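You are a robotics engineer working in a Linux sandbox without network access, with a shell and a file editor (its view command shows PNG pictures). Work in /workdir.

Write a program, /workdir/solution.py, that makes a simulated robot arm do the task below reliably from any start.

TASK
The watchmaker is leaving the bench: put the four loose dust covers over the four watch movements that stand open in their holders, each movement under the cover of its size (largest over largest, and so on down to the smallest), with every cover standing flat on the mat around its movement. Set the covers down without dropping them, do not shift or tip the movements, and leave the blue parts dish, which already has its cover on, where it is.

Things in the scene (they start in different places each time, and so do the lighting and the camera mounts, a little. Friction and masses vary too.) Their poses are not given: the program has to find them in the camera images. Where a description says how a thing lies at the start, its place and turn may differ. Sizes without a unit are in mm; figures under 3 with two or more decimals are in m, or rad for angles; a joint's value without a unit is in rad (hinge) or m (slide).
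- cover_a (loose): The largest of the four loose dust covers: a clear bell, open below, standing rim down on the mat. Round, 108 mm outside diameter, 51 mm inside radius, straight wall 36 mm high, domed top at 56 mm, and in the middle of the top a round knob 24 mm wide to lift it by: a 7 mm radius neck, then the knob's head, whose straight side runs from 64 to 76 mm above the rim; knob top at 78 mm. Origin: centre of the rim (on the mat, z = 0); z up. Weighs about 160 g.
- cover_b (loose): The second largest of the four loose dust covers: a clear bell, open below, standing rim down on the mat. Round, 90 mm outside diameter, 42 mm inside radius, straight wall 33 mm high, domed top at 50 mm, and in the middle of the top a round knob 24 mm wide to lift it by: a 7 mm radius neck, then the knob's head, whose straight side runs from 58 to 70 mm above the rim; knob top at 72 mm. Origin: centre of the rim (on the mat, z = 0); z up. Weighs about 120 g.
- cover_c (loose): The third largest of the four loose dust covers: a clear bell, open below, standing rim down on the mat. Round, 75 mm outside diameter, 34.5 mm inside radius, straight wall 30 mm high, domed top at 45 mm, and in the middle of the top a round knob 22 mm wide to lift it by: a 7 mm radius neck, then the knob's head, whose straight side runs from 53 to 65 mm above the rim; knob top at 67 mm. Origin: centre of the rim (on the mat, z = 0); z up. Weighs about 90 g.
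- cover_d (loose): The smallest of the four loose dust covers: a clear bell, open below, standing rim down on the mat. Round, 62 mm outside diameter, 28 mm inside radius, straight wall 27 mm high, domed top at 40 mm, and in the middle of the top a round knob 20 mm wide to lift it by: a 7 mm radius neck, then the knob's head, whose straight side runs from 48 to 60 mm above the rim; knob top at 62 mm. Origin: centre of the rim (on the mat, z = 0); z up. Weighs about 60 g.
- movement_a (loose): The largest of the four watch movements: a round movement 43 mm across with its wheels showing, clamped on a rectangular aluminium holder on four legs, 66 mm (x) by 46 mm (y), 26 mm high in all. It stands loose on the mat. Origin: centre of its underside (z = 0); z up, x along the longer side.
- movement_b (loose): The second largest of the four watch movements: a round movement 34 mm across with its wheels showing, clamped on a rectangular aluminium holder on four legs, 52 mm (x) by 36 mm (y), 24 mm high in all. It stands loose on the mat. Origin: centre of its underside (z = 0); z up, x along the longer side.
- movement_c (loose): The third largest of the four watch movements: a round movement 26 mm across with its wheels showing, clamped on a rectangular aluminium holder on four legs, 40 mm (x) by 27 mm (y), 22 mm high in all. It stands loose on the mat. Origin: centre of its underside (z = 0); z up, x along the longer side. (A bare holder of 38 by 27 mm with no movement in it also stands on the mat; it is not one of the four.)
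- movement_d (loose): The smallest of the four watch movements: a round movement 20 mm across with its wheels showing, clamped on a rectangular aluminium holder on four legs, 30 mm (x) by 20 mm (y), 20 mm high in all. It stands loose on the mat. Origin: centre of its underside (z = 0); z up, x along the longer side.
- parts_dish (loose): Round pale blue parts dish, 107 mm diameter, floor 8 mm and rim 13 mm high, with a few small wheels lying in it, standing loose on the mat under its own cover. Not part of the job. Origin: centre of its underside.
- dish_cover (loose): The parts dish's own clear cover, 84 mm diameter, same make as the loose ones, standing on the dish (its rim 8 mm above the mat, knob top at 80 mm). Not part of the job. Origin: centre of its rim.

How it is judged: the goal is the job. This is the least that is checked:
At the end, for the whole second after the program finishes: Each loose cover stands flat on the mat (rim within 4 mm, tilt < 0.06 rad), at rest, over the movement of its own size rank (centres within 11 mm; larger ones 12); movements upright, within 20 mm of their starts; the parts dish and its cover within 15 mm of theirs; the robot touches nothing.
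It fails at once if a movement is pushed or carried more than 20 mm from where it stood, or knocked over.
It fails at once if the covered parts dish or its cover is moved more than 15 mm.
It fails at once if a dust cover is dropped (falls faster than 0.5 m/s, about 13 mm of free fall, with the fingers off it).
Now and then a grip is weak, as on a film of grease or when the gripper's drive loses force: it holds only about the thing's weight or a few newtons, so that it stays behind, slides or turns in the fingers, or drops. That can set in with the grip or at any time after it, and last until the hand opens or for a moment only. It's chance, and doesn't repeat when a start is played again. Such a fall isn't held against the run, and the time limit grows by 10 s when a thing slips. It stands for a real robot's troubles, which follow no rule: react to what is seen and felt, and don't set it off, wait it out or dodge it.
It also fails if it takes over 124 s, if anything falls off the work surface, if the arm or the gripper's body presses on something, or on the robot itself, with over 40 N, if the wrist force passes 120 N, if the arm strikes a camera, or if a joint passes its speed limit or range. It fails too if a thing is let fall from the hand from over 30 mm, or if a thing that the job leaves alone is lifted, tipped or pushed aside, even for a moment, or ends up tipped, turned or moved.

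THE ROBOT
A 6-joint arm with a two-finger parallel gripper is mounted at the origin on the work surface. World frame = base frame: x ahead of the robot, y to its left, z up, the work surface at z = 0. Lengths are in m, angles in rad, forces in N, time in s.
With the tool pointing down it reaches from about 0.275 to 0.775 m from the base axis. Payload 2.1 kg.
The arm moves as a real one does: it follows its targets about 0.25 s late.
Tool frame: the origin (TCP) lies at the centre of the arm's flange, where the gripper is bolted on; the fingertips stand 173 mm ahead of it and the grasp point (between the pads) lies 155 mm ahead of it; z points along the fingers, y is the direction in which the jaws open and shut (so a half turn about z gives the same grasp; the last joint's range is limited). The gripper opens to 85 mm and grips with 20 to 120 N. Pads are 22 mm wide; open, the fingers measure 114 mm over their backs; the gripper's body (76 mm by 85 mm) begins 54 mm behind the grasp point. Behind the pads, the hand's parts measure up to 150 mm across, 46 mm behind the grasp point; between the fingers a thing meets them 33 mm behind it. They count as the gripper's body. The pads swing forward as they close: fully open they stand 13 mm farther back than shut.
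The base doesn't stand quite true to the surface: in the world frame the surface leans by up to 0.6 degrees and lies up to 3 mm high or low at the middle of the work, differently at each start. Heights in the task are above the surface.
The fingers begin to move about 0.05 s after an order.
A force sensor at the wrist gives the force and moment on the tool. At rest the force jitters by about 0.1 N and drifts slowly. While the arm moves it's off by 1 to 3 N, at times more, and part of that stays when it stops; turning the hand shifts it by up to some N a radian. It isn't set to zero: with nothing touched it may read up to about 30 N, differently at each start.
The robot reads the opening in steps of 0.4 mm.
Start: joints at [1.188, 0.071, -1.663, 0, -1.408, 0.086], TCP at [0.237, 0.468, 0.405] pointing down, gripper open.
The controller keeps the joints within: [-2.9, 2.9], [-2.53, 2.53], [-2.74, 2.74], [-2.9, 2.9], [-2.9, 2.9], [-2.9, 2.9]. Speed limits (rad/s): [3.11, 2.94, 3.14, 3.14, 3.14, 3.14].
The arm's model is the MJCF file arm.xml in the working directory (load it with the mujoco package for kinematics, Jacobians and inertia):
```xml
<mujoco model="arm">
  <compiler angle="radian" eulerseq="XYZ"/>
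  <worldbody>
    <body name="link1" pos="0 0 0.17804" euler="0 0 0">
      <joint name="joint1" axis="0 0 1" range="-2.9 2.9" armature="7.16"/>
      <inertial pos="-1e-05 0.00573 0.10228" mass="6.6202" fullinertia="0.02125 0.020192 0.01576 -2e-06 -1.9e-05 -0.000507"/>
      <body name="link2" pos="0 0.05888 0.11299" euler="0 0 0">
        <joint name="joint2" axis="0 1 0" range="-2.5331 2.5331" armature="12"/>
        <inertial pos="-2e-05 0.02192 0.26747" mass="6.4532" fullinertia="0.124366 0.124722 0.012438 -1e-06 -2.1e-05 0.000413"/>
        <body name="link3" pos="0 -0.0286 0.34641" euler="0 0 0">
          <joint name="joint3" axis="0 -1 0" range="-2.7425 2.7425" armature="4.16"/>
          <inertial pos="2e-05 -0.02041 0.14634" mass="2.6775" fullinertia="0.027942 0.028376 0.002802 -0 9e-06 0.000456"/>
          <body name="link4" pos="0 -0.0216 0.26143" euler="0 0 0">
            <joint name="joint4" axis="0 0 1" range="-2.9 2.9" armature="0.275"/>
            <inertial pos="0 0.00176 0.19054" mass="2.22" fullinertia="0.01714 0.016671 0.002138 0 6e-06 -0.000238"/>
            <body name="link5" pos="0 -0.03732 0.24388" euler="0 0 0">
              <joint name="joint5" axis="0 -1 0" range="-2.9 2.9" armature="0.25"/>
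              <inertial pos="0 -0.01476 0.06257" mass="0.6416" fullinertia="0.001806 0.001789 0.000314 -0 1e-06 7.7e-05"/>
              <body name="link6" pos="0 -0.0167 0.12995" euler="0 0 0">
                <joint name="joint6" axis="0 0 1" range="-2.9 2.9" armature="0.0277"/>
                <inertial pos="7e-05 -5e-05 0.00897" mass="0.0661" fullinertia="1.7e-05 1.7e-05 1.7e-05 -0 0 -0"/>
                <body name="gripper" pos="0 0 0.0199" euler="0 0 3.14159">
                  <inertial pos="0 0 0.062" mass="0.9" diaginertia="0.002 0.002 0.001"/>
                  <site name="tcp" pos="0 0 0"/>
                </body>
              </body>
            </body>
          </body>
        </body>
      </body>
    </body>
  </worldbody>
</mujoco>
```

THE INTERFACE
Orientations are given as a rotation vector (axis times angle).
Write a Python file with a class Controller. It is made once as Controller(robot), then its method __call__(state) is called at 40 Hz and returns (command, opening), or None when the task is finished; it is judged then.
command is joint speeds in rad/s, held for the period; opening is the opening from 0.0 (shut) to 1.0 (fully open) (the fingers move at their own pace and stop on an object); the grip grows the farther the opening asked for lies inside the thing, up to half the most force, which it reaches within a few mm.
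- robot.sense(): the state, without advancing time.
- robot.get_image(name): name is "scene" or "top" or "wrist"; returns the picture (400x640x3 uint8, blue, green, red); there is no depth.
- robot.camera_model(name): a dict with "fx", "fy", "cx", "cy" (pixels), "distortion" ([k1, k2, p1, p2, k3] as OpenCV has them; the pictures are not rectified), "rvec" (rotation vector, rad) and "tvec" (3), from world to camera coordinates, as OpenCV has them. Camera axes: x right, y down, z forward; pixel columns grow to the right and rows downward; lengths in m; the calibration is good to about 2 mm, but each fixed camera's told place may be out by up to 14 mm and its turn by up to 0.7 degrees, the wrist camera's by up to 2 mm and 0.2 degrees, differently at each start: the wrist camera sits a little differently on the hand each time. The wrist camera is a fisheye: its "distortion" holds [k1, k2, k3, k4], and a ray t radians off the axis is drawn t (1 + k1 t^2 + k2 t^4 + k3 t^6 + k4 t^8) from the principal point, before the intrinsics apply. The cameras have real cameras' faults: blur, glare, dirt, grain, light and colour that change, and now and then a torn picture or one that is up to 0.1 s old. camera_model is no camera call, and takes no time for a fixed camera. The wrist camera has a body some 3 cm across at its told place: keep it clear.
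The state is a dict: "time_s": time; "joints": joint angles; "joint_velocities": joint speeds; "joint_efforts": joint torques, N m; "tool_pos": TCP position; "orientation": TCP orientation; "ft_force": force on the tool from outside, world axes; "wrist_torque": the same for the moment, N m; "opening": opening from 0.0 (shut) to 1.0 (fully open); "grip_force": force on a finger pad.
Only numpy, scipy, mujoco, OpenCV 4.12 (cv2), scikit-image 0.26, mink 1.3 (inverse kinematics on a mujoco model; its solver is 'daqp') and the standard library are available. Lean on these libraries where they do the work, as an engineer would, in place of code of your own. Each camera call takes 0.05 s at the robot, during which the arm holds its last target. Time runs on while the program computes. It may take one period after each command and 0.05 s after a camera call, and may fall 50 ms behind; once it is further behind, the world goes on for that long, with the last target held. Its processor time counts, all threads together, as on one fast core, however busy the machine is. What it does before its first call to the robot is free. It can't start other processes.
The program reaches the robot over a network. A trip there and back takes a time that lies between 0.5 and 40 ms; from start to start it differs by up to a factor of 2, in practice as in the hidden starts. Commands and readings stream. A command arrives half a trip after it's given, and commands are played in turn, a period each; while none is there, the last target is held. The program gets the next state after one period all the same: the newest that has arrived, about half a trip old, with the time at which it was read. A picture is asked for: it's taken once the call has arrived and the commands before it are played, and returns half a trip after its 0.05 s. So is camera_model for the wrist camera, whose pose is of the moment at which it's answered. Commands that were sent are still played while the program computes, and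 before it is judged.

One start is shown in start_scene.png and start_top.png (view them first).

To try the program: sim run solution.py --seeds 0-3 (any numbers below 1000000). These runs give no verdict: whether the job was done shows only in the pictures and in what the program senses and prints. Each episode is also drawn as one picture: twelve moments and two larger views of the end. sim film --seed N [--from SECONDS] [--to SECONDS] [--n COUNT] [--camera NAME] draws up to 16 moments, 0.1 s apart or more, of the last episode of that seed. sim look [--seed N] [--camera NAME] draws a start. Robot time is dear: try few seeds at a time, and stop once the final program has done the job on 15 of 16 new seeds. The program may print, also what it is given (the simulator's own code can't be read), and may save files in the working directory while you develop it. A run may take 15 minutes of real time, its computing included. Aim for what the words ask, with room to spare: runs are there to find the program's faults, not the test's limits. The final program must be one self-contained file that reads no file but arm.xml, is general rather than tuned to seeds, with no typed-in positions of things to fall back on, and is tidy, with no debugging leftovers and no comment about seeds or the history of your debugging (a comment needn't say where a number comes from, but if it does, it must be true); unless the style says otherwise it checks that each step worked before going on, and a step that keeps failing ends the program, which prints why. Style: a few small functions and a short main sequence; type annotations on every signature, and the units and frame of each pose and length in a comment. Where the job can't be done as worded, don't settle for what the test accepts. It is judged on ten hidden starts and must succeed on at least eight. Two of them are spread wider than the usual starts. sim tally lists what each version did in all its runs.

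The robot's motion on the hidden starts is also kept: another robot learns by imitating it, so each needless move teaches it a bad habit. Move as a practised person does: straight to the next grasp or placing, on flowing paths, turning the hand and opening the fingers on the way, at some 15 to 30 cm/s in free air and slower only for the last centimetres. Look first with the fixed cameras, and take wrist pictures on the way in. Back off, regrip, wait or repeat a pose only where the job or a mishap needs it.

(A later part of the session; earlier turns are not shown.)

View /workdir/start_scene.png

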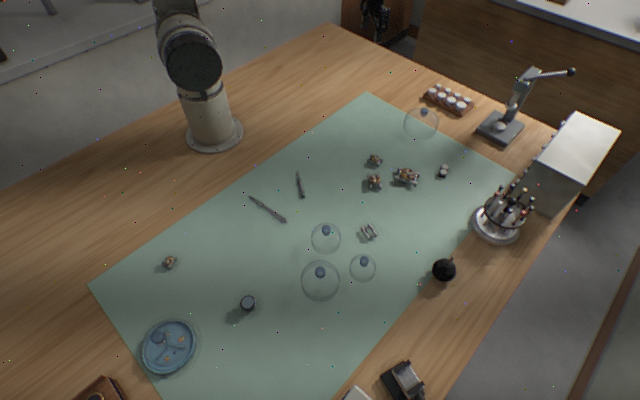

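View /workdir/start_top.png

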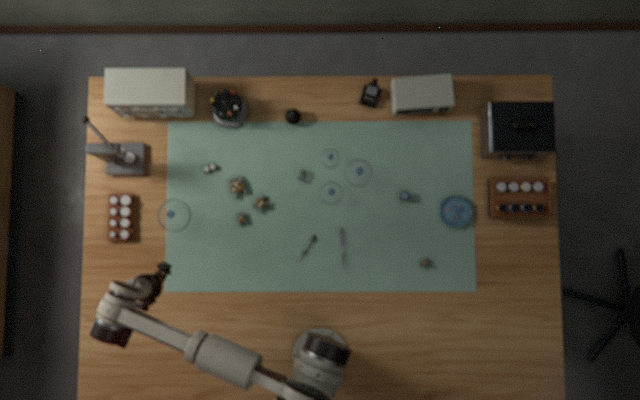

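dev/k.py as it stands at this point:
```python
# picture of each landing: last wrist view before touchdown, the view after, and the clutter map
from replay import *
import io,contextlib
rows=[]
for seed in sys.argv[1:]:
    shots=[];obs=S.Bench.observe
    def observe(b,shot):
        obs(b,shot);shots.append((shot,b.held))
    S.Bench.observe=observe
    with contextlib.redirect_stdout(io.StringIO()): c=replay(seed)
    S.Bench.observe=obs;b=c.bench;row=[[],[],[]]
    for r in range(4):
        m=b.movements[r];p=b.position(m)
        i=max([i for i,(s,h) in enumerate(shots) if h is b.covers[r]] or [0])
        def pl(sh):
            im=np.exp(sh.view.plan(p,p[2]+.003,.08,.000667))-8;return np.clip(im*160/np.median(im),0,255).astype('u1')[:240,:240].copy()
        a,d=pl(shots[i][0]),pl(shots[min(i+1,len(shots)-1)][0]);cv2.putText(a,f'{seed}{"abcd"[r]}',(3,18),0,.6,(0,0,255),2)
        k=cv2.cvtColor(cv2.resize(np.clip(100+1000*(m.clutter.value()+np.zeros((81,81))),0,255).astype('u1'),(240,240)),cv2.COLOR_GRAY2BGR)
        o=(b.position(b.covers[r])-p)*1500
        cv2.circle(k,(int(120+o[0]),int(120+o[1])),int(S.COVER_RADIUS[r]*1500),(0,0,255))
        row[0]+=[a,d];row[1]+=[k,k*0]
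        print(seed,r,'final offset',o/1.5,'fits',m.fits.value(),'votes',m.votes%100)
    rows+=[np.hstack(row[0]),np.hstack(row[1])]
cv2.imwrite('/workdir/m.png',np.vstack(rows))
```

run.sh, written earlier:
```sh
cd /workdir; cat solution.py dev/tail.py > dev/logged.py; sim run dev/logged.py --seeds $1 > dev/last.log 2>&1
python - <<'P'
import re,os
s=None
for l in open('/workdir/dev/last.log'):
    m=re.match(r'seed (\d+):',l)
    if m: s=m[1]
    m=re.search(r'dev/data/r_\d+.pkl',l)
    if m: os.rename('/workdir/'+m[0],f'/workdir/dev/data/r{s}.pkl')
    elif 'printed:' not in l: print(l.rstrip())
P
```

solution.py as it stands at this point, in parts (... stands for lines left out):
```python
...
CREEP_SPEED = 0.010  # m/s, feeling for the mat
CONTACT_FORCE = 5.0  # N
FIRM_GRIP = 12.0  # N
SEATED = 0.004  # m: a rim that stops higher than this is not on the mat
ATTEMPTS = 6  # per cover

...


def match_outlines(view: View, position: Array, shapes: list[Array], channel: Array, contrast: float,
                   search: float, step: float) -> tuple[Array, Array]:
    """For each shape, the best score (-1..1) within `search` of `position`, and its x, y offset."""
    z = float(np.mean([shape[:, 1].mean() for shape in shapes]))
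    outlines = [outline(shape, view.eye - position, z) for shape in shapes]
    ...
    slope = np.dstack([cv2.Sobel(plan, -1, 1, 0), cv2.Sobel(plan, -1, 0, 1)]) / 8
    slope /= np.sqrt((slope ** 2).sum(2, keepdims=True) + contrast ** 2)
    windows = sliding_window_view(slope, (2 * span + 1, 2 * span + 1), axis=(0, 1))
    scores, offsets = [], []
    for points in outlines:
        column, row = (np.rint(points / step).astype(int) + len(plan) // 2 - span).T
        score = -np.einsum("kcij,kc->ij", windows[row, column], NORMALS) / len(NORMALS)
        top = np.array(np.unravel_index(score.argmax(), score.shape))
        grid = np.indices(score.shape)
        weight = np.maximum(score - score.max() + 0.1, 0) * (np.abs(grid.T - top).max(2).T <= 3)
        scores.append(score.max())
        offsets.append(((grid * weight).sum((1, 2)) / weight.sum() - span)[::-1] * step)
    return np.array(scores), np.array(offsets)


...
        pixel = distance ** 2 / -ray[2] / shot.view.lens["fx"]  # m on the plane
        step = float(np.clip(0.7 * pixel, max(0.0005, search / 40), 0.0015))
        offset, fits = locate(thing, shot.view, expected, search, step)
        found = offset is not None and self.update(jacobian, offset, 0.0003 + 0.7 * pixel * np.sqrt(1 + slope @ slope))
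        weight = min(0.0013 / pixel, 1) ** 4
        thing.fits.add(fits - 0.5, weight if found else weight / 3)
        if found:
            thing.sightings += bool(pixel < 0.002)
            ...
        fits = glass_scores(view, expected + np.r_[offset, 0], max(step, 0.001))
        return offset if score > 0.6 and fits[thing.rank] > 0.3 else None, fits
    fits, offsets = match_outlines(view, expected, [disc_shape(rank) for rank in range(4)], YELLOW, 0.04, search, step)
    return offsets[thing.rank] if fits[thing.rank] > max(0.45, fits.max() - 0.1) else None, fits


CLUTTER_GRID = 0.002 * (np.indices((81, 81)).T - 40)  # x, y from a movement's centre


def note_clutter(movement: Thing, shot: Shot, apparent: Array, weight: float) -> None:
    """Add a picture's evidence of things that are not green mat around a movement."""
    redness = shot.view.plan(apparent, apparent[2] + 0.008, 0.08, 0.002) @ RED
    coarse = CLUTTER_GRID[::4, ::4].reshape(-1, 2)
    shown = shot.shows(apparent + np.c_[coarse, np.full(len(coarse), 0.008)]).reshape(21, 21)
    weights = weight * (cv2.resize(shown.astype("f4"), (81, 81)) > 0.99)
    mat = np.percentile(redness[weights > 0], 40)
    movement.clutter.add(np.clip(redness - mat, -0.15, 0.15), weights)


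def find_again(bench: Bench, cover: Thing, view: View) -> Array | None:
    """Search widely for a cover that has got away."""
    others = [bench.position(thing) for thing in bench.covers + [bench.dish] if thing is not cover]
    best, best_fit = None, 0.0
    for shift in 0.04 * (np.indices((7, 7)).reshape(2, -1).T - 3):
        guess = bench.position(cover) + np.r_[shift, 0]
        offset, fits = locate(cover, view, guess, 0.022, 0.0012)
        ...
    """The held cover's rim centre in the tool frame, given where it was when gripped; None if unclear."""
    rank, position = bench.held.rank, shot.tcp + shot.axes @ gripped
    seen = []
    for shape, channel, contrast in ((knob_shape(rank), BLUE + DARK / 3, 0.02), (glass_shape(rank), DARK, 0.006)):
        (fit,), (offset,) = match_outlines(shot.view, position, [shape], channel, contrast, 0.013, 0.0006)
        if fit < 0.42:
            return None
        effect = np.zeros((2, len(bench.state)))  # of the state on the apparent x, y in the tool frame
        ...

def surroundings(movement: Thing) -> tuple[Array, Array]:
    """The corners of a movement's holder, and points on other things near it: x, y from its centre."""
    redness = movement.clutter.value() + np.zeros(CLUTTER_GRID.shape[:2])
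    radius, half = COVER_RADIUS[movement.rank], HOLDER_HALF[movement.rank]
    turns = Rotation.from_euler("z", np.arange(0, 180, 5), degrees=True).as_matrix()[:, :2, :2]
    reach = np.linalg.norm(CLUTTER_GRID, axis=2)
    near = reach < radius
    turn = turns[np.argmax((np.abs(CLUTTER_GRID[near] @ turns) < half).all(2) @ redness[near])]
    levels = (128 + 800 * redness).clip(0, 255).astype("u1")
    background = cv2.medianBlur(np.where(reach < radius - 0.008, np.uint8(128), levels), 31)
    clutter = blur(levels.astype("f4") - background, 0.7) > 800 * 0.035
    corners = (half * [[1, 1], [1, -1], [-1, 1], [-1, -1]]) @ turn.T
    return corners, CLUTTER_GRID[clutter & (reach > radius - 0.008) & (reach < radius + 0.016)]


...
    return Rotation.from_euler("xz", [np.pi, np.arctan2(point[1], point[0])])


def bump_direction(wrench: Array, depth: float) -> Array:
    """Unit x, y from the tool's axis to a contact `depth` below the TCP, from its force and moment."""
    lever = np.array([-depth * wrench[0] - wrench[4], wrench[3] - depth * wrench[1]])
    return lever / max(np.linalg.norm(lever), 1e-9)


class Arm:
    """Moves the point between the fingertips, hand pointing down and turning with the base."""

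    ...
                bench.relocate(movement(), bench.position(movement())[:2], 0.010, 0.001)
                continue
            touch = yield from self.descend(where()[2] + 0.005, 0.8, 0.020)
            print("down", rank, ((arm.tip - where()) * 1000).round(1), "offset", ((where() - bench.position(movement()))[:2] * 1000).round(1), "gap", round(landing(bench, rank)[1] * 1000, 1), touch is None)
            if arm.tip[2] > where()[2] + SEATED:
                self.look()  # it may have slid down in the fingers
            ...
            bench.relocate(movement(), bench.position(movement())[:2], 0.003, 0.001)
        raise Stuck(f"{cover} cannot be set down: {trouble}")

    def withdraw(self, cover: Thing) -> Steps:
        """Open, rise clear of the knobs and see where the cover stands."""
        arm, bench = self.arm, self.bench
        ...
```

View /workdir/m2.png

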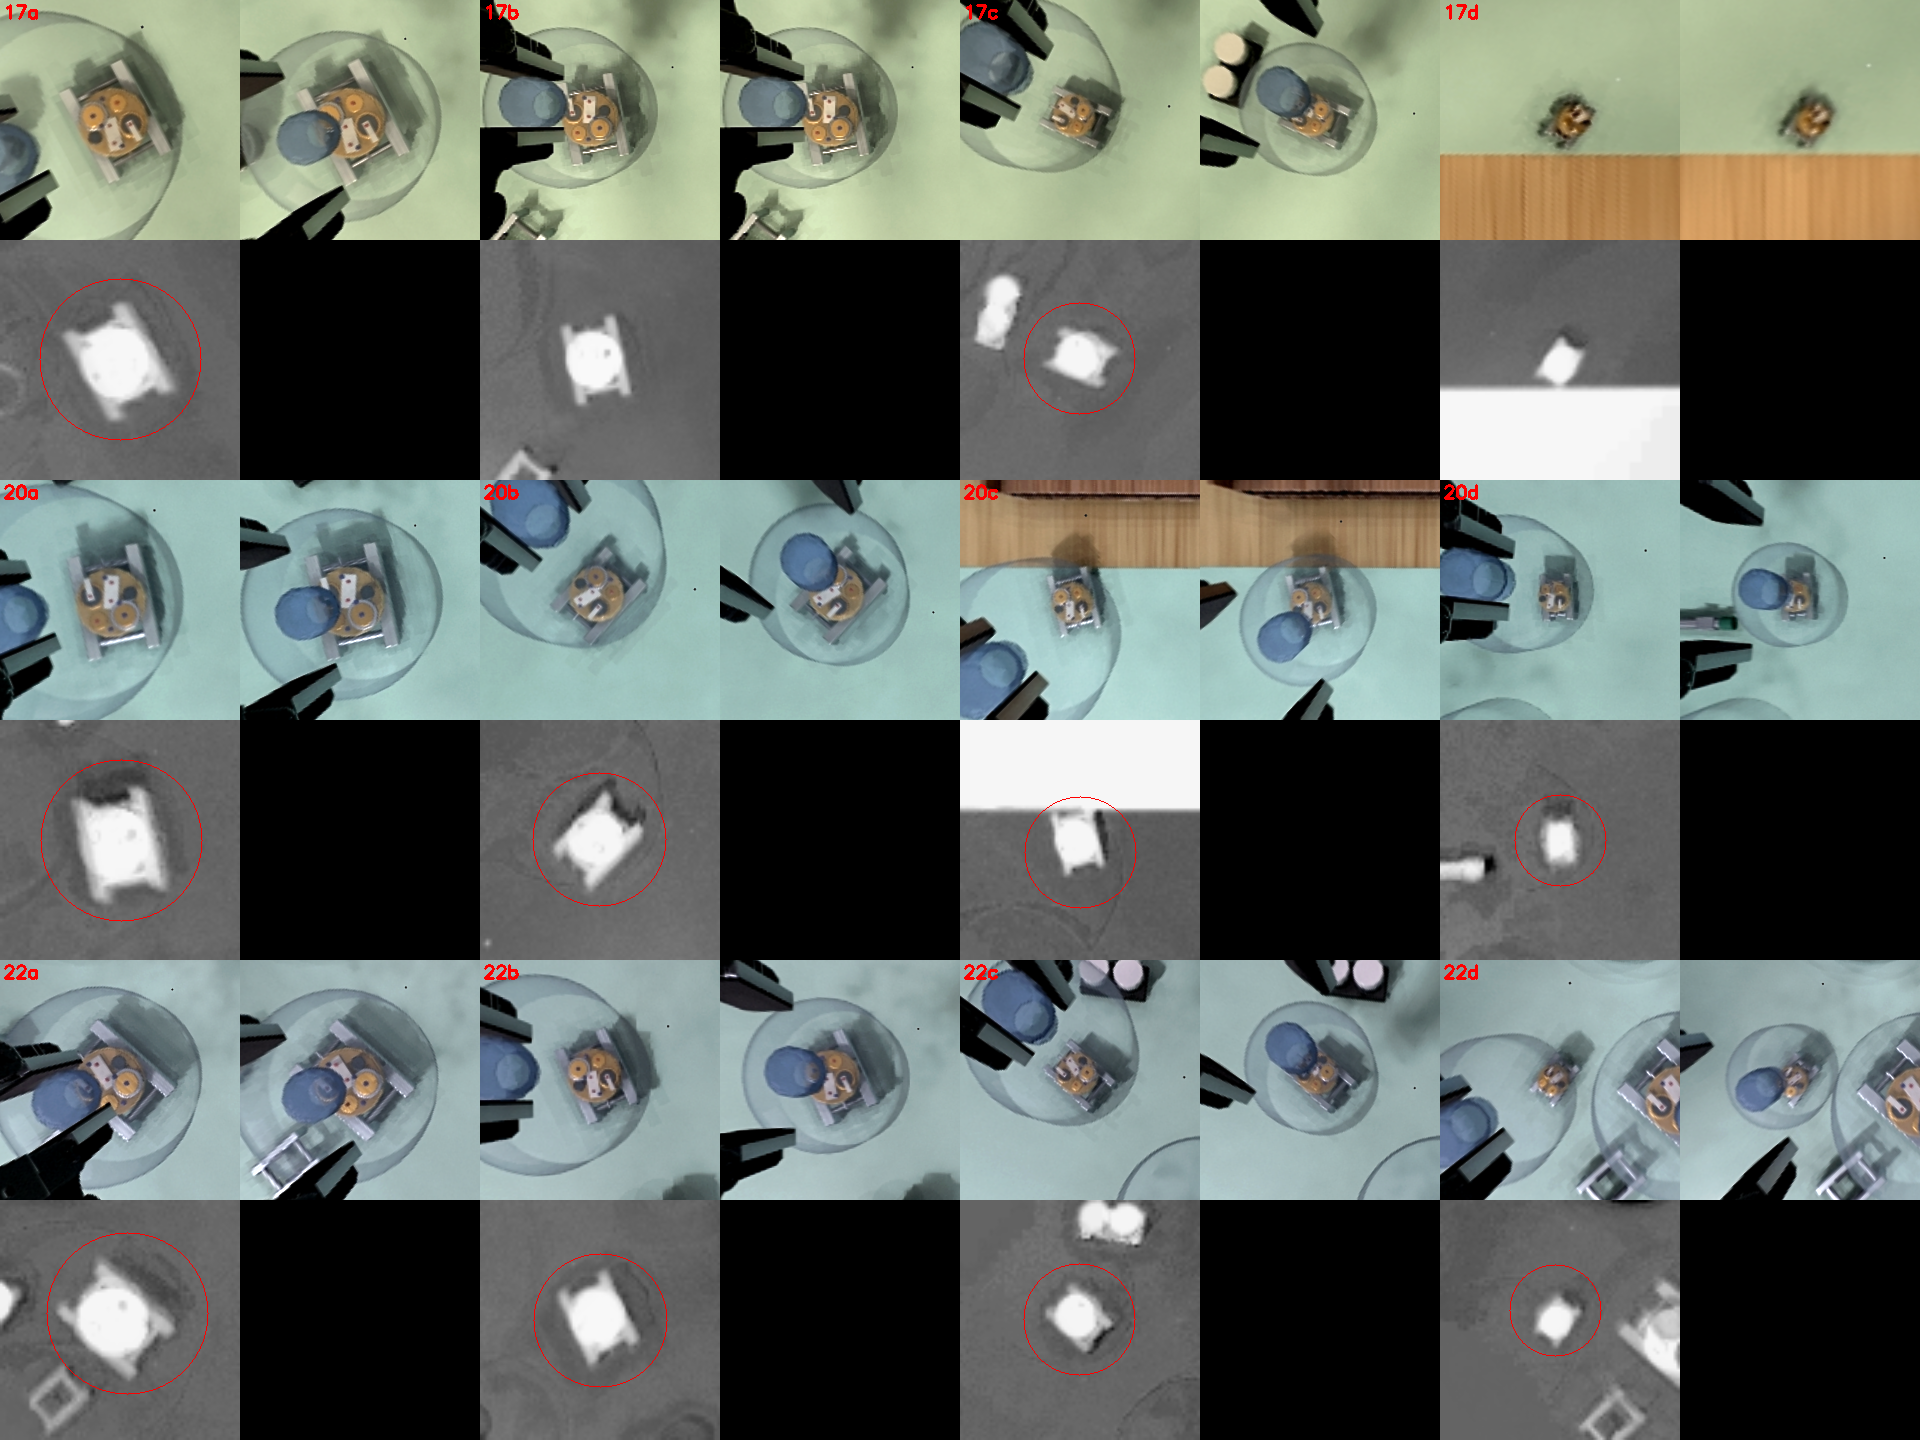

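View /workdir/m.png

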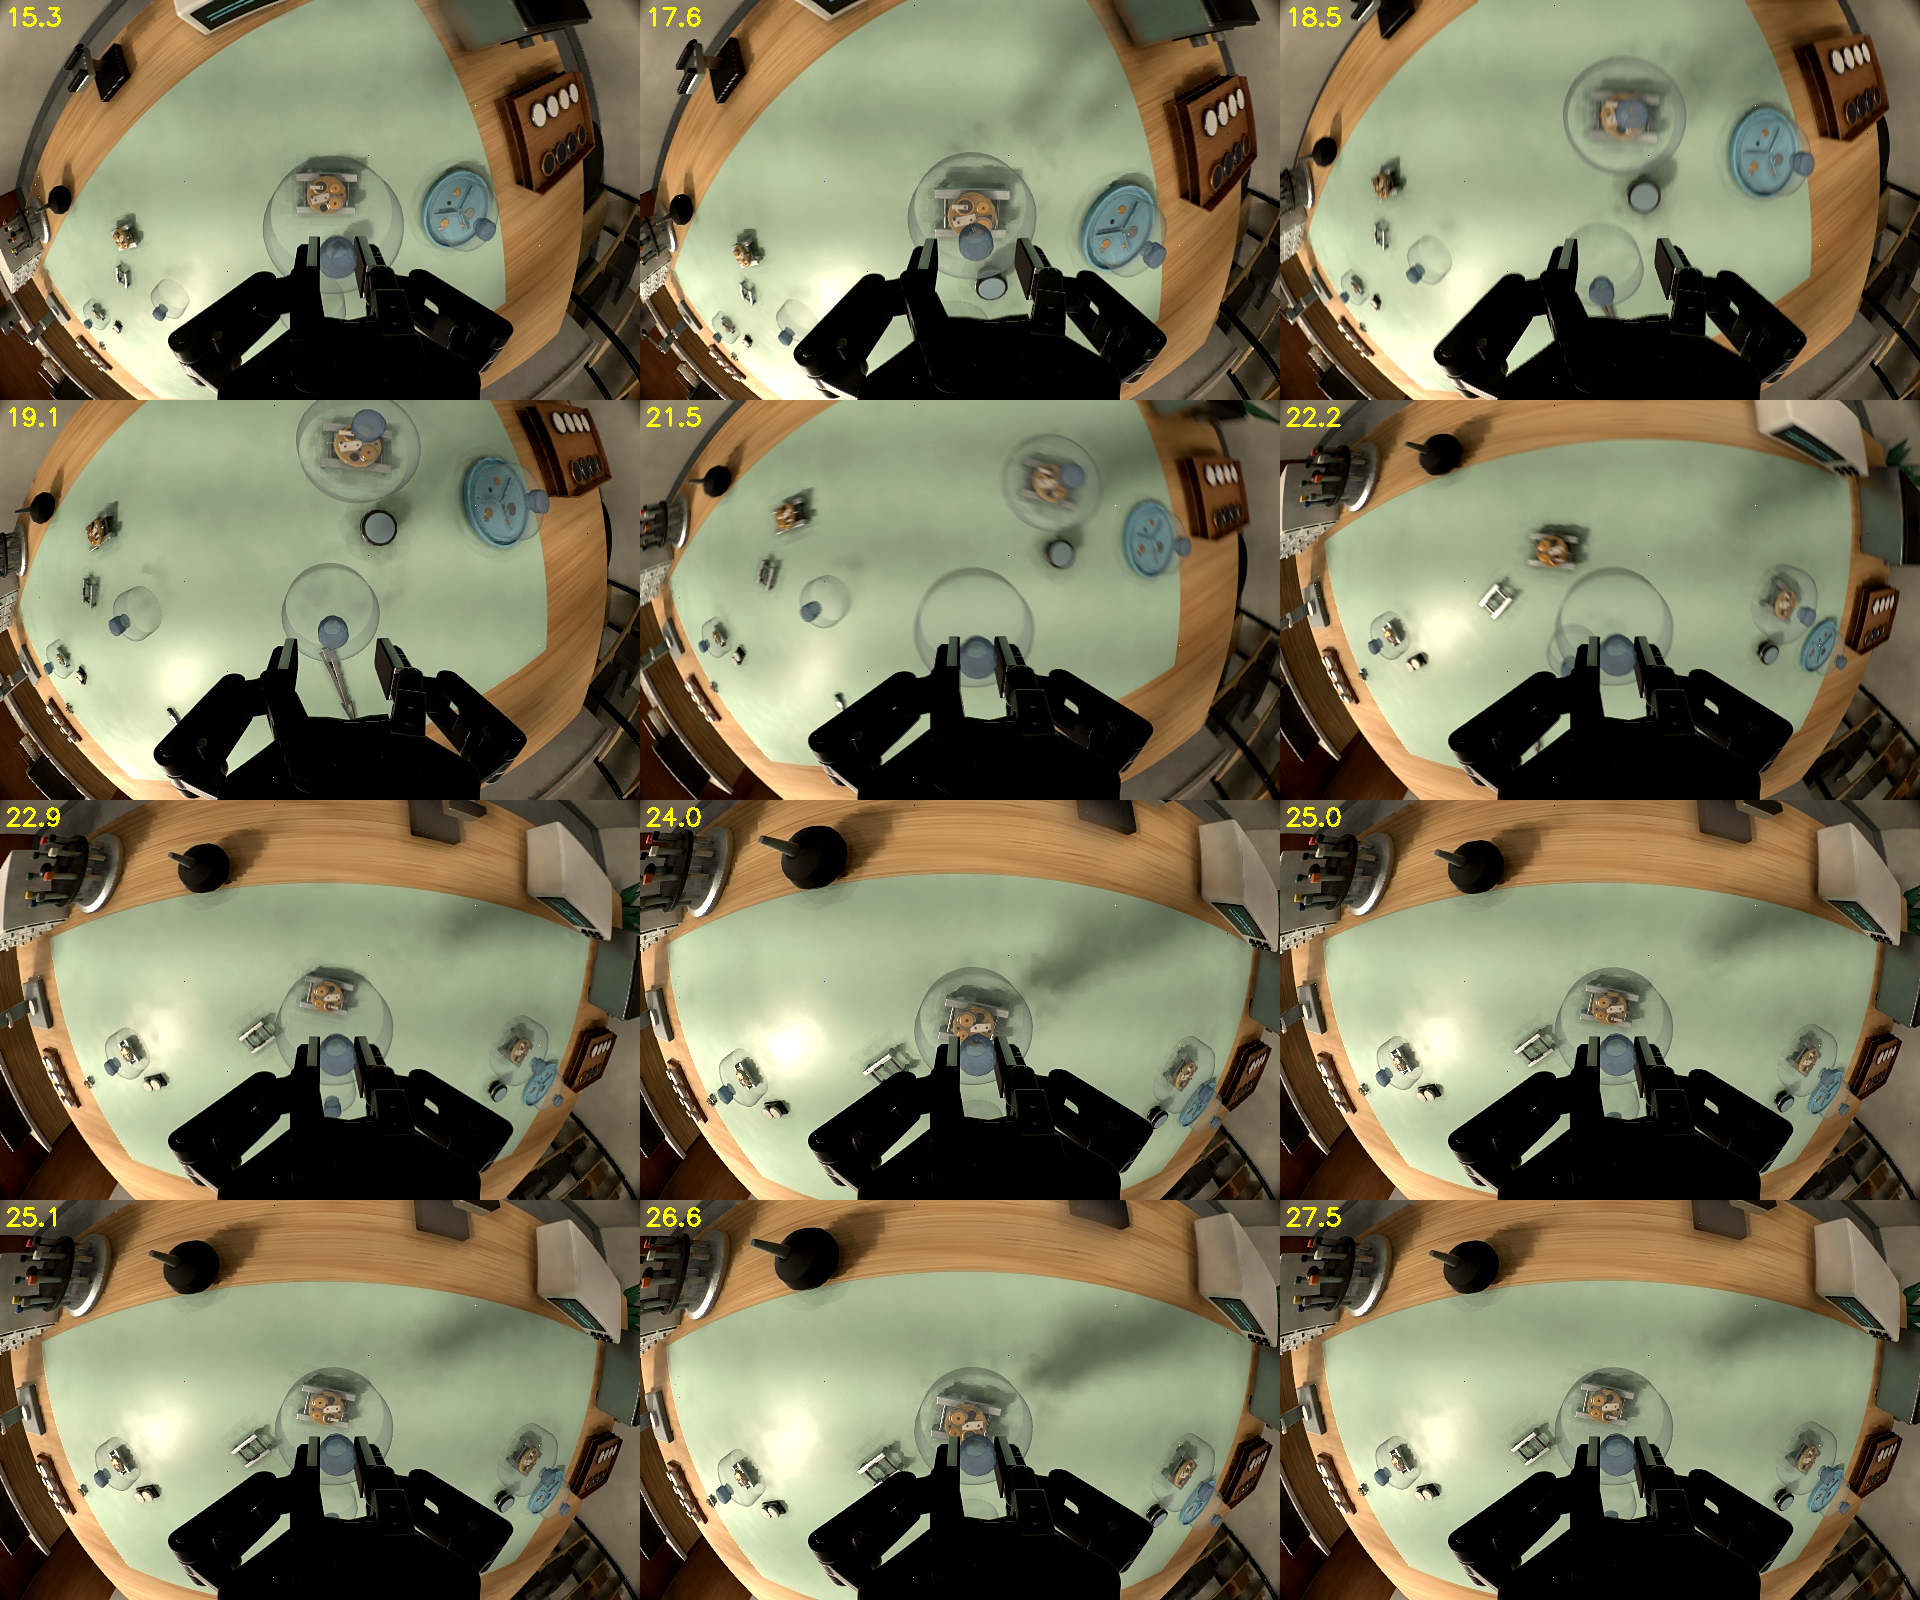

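```bash
cd /workdir; python - <<'E'
s=open('solution.py').read()
def rep(a,b):
    global s
    assert a in s,a
    s=s.replace(a,b)
def between(a,b,new):
    global s
    i=s.index(a);j=s.index(b,i) if b else len(s);s=s[:i]+new+s[j:]
rep('''                   search: float, step: float) -> tuple[Array, Array]:
    """For each shape, the best score (-1..1) within `search` of `position`, and its x, y offset."""''','''                   search: float, step: float, pinned: Array = np.zeros(2)) -> tuple[Array, Array]:
    """For each shape, the best score (-1..1) within `search` of `position`, and its x, y offset.

    Offsets in the direction `pinned` count against a match.
    """''')
rep('''    scores, offsets = [], []
''','''    grid = (np.indices((2 * span + 1, 2 * span + 1)).T - span) * step  # x, y of each trial offset
    scores, offsets = [], []
''')
between('''        top = np.array(np.unravel''','''    return np.array(scores)''','''        score -= (grid @ pinned / 0.005) ** 2
        near_best = np.abs(grid - grid.reshape(-1, 2)[score.argmax()]).max(2) < 3.5 * step
        weight = np.maximum(score - score.max() + 0.1, 0) * near_best
        scores.append(score.max())
        offsets.append(np.tensordot(weight, grid) / weight.sum())
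''')
rep("max(0.45, fits.max() - 0.1)","max(0.55, fits.max() - 0.1)")
rep('''        found = offset is not None and self.update(''','''        chosen = thing in self.covers + self.movements + [self.dish]
        found = chosen and offset is not None and self.update(''')
rep("weight if found else weight / 3","weight / 3 if offset is None else weight")
between("def note_clutter(","def find_again(",'''def note_clutter(movement: Thing, shot: Shot, apparent: Array, weight: float) -> None:
    """Add a picture's evidence of grey or blue things on the green mat around a movement."""
    height = 0.013  # m, about that of the holders' rails
    plan = shot.view.plan(apparent, apparent[2] + height, 0.08, 0.002)
    coarse = CLUTTER_GRID[::4, ::4].reshape(-1, 2)
    shown = shot.shows(apparent + np.c_[coarse, np.full(len(coarse), height)]).reshape(21, 21)
    shown = cv2.resize(shown.astype("f4"), (81, 81)) > 0.99
    colours = plan[shown]
    plan -= np.median(colours[colours @ RED <= np.percentile(colours @ RED, 60)], axis=0)
    wood_or_brass = maximum_filter(plan @ RED, 3) > 0.28
    evidence = np.maximum(plan @ RED, plan @ BLUE - 0.12).clip(-0.05, 0.15)
    movement.clutter.add(evidence * ~wood_or_brass, weight * shown)


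''')
rep("contrast, 0.013, 0.0006)","contrast, 0.013, 0.0006, shot.axes[:2, 1] * pin)")
rep("for shape, channel, contrast in ((knob_shape(rank), BLUE + DARK / 3, 0.02), (glass_shape(rank), DARK, 0.006)):","for shape, channel, contrast, pin in ((knob_shape(rank), BLUE + DARK / 3, 0.02, 1), (glass_shape(rank), DARK, 0.006, 0)):")
rep("if fit < 0.42:","if fit < 0.35:")
rep("redness = movement.clutter.value()","evidence = movement.clutter.value()")
rep("@ redness[near]","@ evidence[near]")
rep("(128 + 800 * redness)","(128 + 800 * evidence)")
rep("> 800 * 0.035","> 800 * 0.028")
rep("(reach > radius - 0.008) &","(reach > radius - 0.007) &")
between("def bump_direction(","class Arm:",'''def contact_point(wrench: Array, depth: float) -> Array:
    """x, y from the tool's axis to a contact `depth` below the TCP, from its force and moment."""
    return np.array([-depth * wrench[0] - wrench[4], wrench[3] - depth * wrench[1]]) / max(wrench[2], 1)


''')
between('''            print("down", rank''','''    def withdraw(''','''            excess = arm.tip[2] - where()[2]  # m above where the mat should be
            lever = np.zeros(2) if touch is None else contact_point(touch, self.rim[2])
            print("down", rank, round(excess * 1000, 1), "offset", ((where() - bench.position(movement()))[:2] * 1000).round(1), "gap", round(landing(bench, rank)[1] * 1000, 1), touch is None, "lever", round(np.linalg.norm(lever) / COVER_RADIUS[rank], 2))
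            rim = (arm.state["tool_pos"] + arm.axes @ self.rim)[:2]
            level = np.linalg.norm(lever) < 0.55 * COVER_RADIUS[rank]
            if excess < (MOST_SLIDE if level else SEATED):
                movement().votes[rank] += 100
                bench.relocate(cover, rim, 0.002, 0.0005)
                bench.held = None
                return
            trouble = "its rim meets something above the mat"
            print(f"Mishap with {cover}: {trouble}.")
            if not level:
                movement().bumps.append(rim + (COVER_RADIUS[rank] - 0.001) * lever / np.linalg.norm(lever))
            bench.relocate(movement(), bench.position(movement())[:2], 0.003, 0.001)
        raise Stuck(f"{cover} cannot be set down: {trouble}")

''')
rep("SEATED = 0.004  # m: a rim that stops higher than this is not on the mat","SEATED = 0.0035  # m: a rim that stops higher than this, on one side, has met something\nMOST_SLIDE = 0.014  # m that a knob can slide down between the pads and still be held")
open('solution.py','w').write(s)
t=open('dev/k.py').read()
t=t.replace("        row[0]+=","        cs,pts=S.surroundings(m);k2=k.copy()\n        for q in pts: cv2.circle(k2,tuple(int(v) for v in 120+q*1500),1,(0,255,255),-1)\n        for q in cs: cv2.circle(k2,tuple(int(v) for v in 120+q*1500),3,(255,0,0),-1)\n        row[0]+=").replace("[k,k*0]","[k,k2]")
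open('dev/k.py','w').write(t)
E
bash dev/run.sh 12,17,22,24 | grep -v "hand.* 0.0 0.0$"; python dev/k.py 12 17 22 24
```

View /workdir/m.png

```text
seed 12: ran (33.19 s, 0.18 s of it while the program computed)
  peaks (forces smoothed over 0.04 s; joint_speed as a share of its limit): {'wrist_N': 19.8, 'joint_speed': 0.31}
    down 3 -0.6 offset [0. 0.] gap 11.0 False lever 0.22
    down 2 -1.1 offset [0. 0.] gap 83.4 False lever 0.25
    down 0 0.2 offset [5.5 2. ] gap 4.8 False lever 0.37
    down 1 1.4 offset [-1.5 -6. ] gap 4.8 False lever 0.92
    All four movements are covered.
seed 17: ran (35.01 s, 0.18 s of it while the program computed)
  peaks (forces smoothed over 0.04 s; joint_speed as a share of its limit): {'wrist_N': 18.78, 'joint_speed': 0.26}
    down 2 0.0 offset [0. 0.] gap 13.5 False lever 0.28
    down 0 1.6 offset [0. 0.] gap 60.7 False lever 0.63
    down 1 1.2 offset [0. 0.] gap 47.5 False lever 0.43
    down 3 -3.2 offset [ 5.5 -7. ] gap 2.0 False lever 0.28
    All four movements are covered.
seed 22: ran (33.83 s, 0.17 s of it while the program computed)
  peaks (forces smoothed over 0.04 s; joint_speed as a share of its limit): {'wrist_N': 20.25, 'joint_speed': 0.24}
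    down 2 0.6 offset [0. 0.] gap 15.9 False lever 0.32
    down 0 -0.2 offset [ 6.5 -5. ] gap 3.7 False lever 0.37
    down 1 0.2 offset [0. 0.] gap 48.6 False lever 0.1
    down 3 0.1 offset [-4.5 -1.5] gap 6.4 False lever 0.23
    All four movements are covered.
seed 24: ran (37.55 s, 0.23 s of it while the program computed)
  peaks (forces smoothed over 0.04 s; joint_speed as a share of its limit): {'wrist_N': 30.71, 'joint_speed': 0.27}
    down 0 -2.3 offset [-2.5  3.5] gap 6.0 False lever 0.11
    down 2 0.5 offset [0. 0.] gap 87.4 False lever 0.25
    down 3 3.7 offset [ 3.5 -3.5] gap 6.2 False lever 0.34
    down 1 0.3 offset [0. 0.] gap 198.0 False lever 0.49
    All four movements are covered.
seed 12 drawn, picture: /workdir/pics/film_38_12.png
seed 17 drawn, picture: /workdir/pics/film_38_17.png
seed 22 drawn, picture: /workdir/pics/film_38_22.png
seed 24 drawn, picture: /workdir/pics/film_38_24.png
4 run
12 0 final offset [6.6  1.61 0.14] fits [ 0.29 -0.06  0.05  0.1 ] votes [3.99 2.58 0.   0.  ]
12 1 final offset [-1.47 -5.97  0.15] fits [-0.17  0.28 -0.05  0.1 ] votes [3.33 3.92 1.61 0.  ]
12 2 final offset [-0.75  0.18  0.19] fits [-0.22 -0.15  0.24 -0.03] votes [0.   3.01 3.93 0.61]
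12 3 final offset [-0.67  0.84  0.13] fits [-0.32 -0.27 -0.11  0.23] votes [0.   0.   1.79 3.99]
17 0 final offset [ 0.31 -0.39  0.25] fits [ 0.24 -0.06  0.05  0.14] votes [3.98 3.05 0.   0.  ]
17 1 final offset [ 0.52 -0.18  0.07] fits [-0.13  0.26 -0.09  0.05] votes [3.18 3.96 1.87 0.  ]
17 2 final offset [0.7  0.27 0.12] fits [-0.24 -0.12  0.26  0.01] votes [0.   1.92 3.97 2.05]
17 3 final offset [ 1.37 -3.24 -0.09] fits [-0.33 -0.26 -0.12  0.25] votes [97.68 97.68 99.61  1.66]
22 0 final offset [ 6.5  -4.79  0.15] fits [ 0.22 -0.05  0.08  0.12] votes [3.97 3.12 0.   0.  ]
22 1 final offset [ 0.09 -0.08  0.06] fits [-0.17  0.29 -0.04  0.08] votes [2.84 4.   2.34 0.  ]
22 2 final offset [-0.46 -0.21  0.04] fits [-0.23 -0.19  0.24  0.01] votes [0.   2.03 3.98 1.94]
22 3 final offset [-3.69 -1.79  0.02] fits [-0.32 -0.25 -0.11  0.25] votes [0.   0.   0.09 3.84]
24 0 final offset [-2.34  3.33 -0.08] fits [ 0.18 -0.09 -0.04 -0.09] votes [3.97 3.1  0.   0.  ]
24 1 final offset [-0.18 -0.41 -0.11] fits [-0.21  0.15 -0.13 -0.02] votes [2.72 4.   2.48 0.  ]
24 2 final offset [0.43 0.27 0.24] fits [-0.28 -0.2   0.23 -0.07] votes [0.   2.89 3.96 0.82]
24 3 final offset [ 3.29 -3.87  0.06] fits [-0.34 -0.29 -0.17  0.21] votes [99.55 99.55  0.81  3.55]
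```

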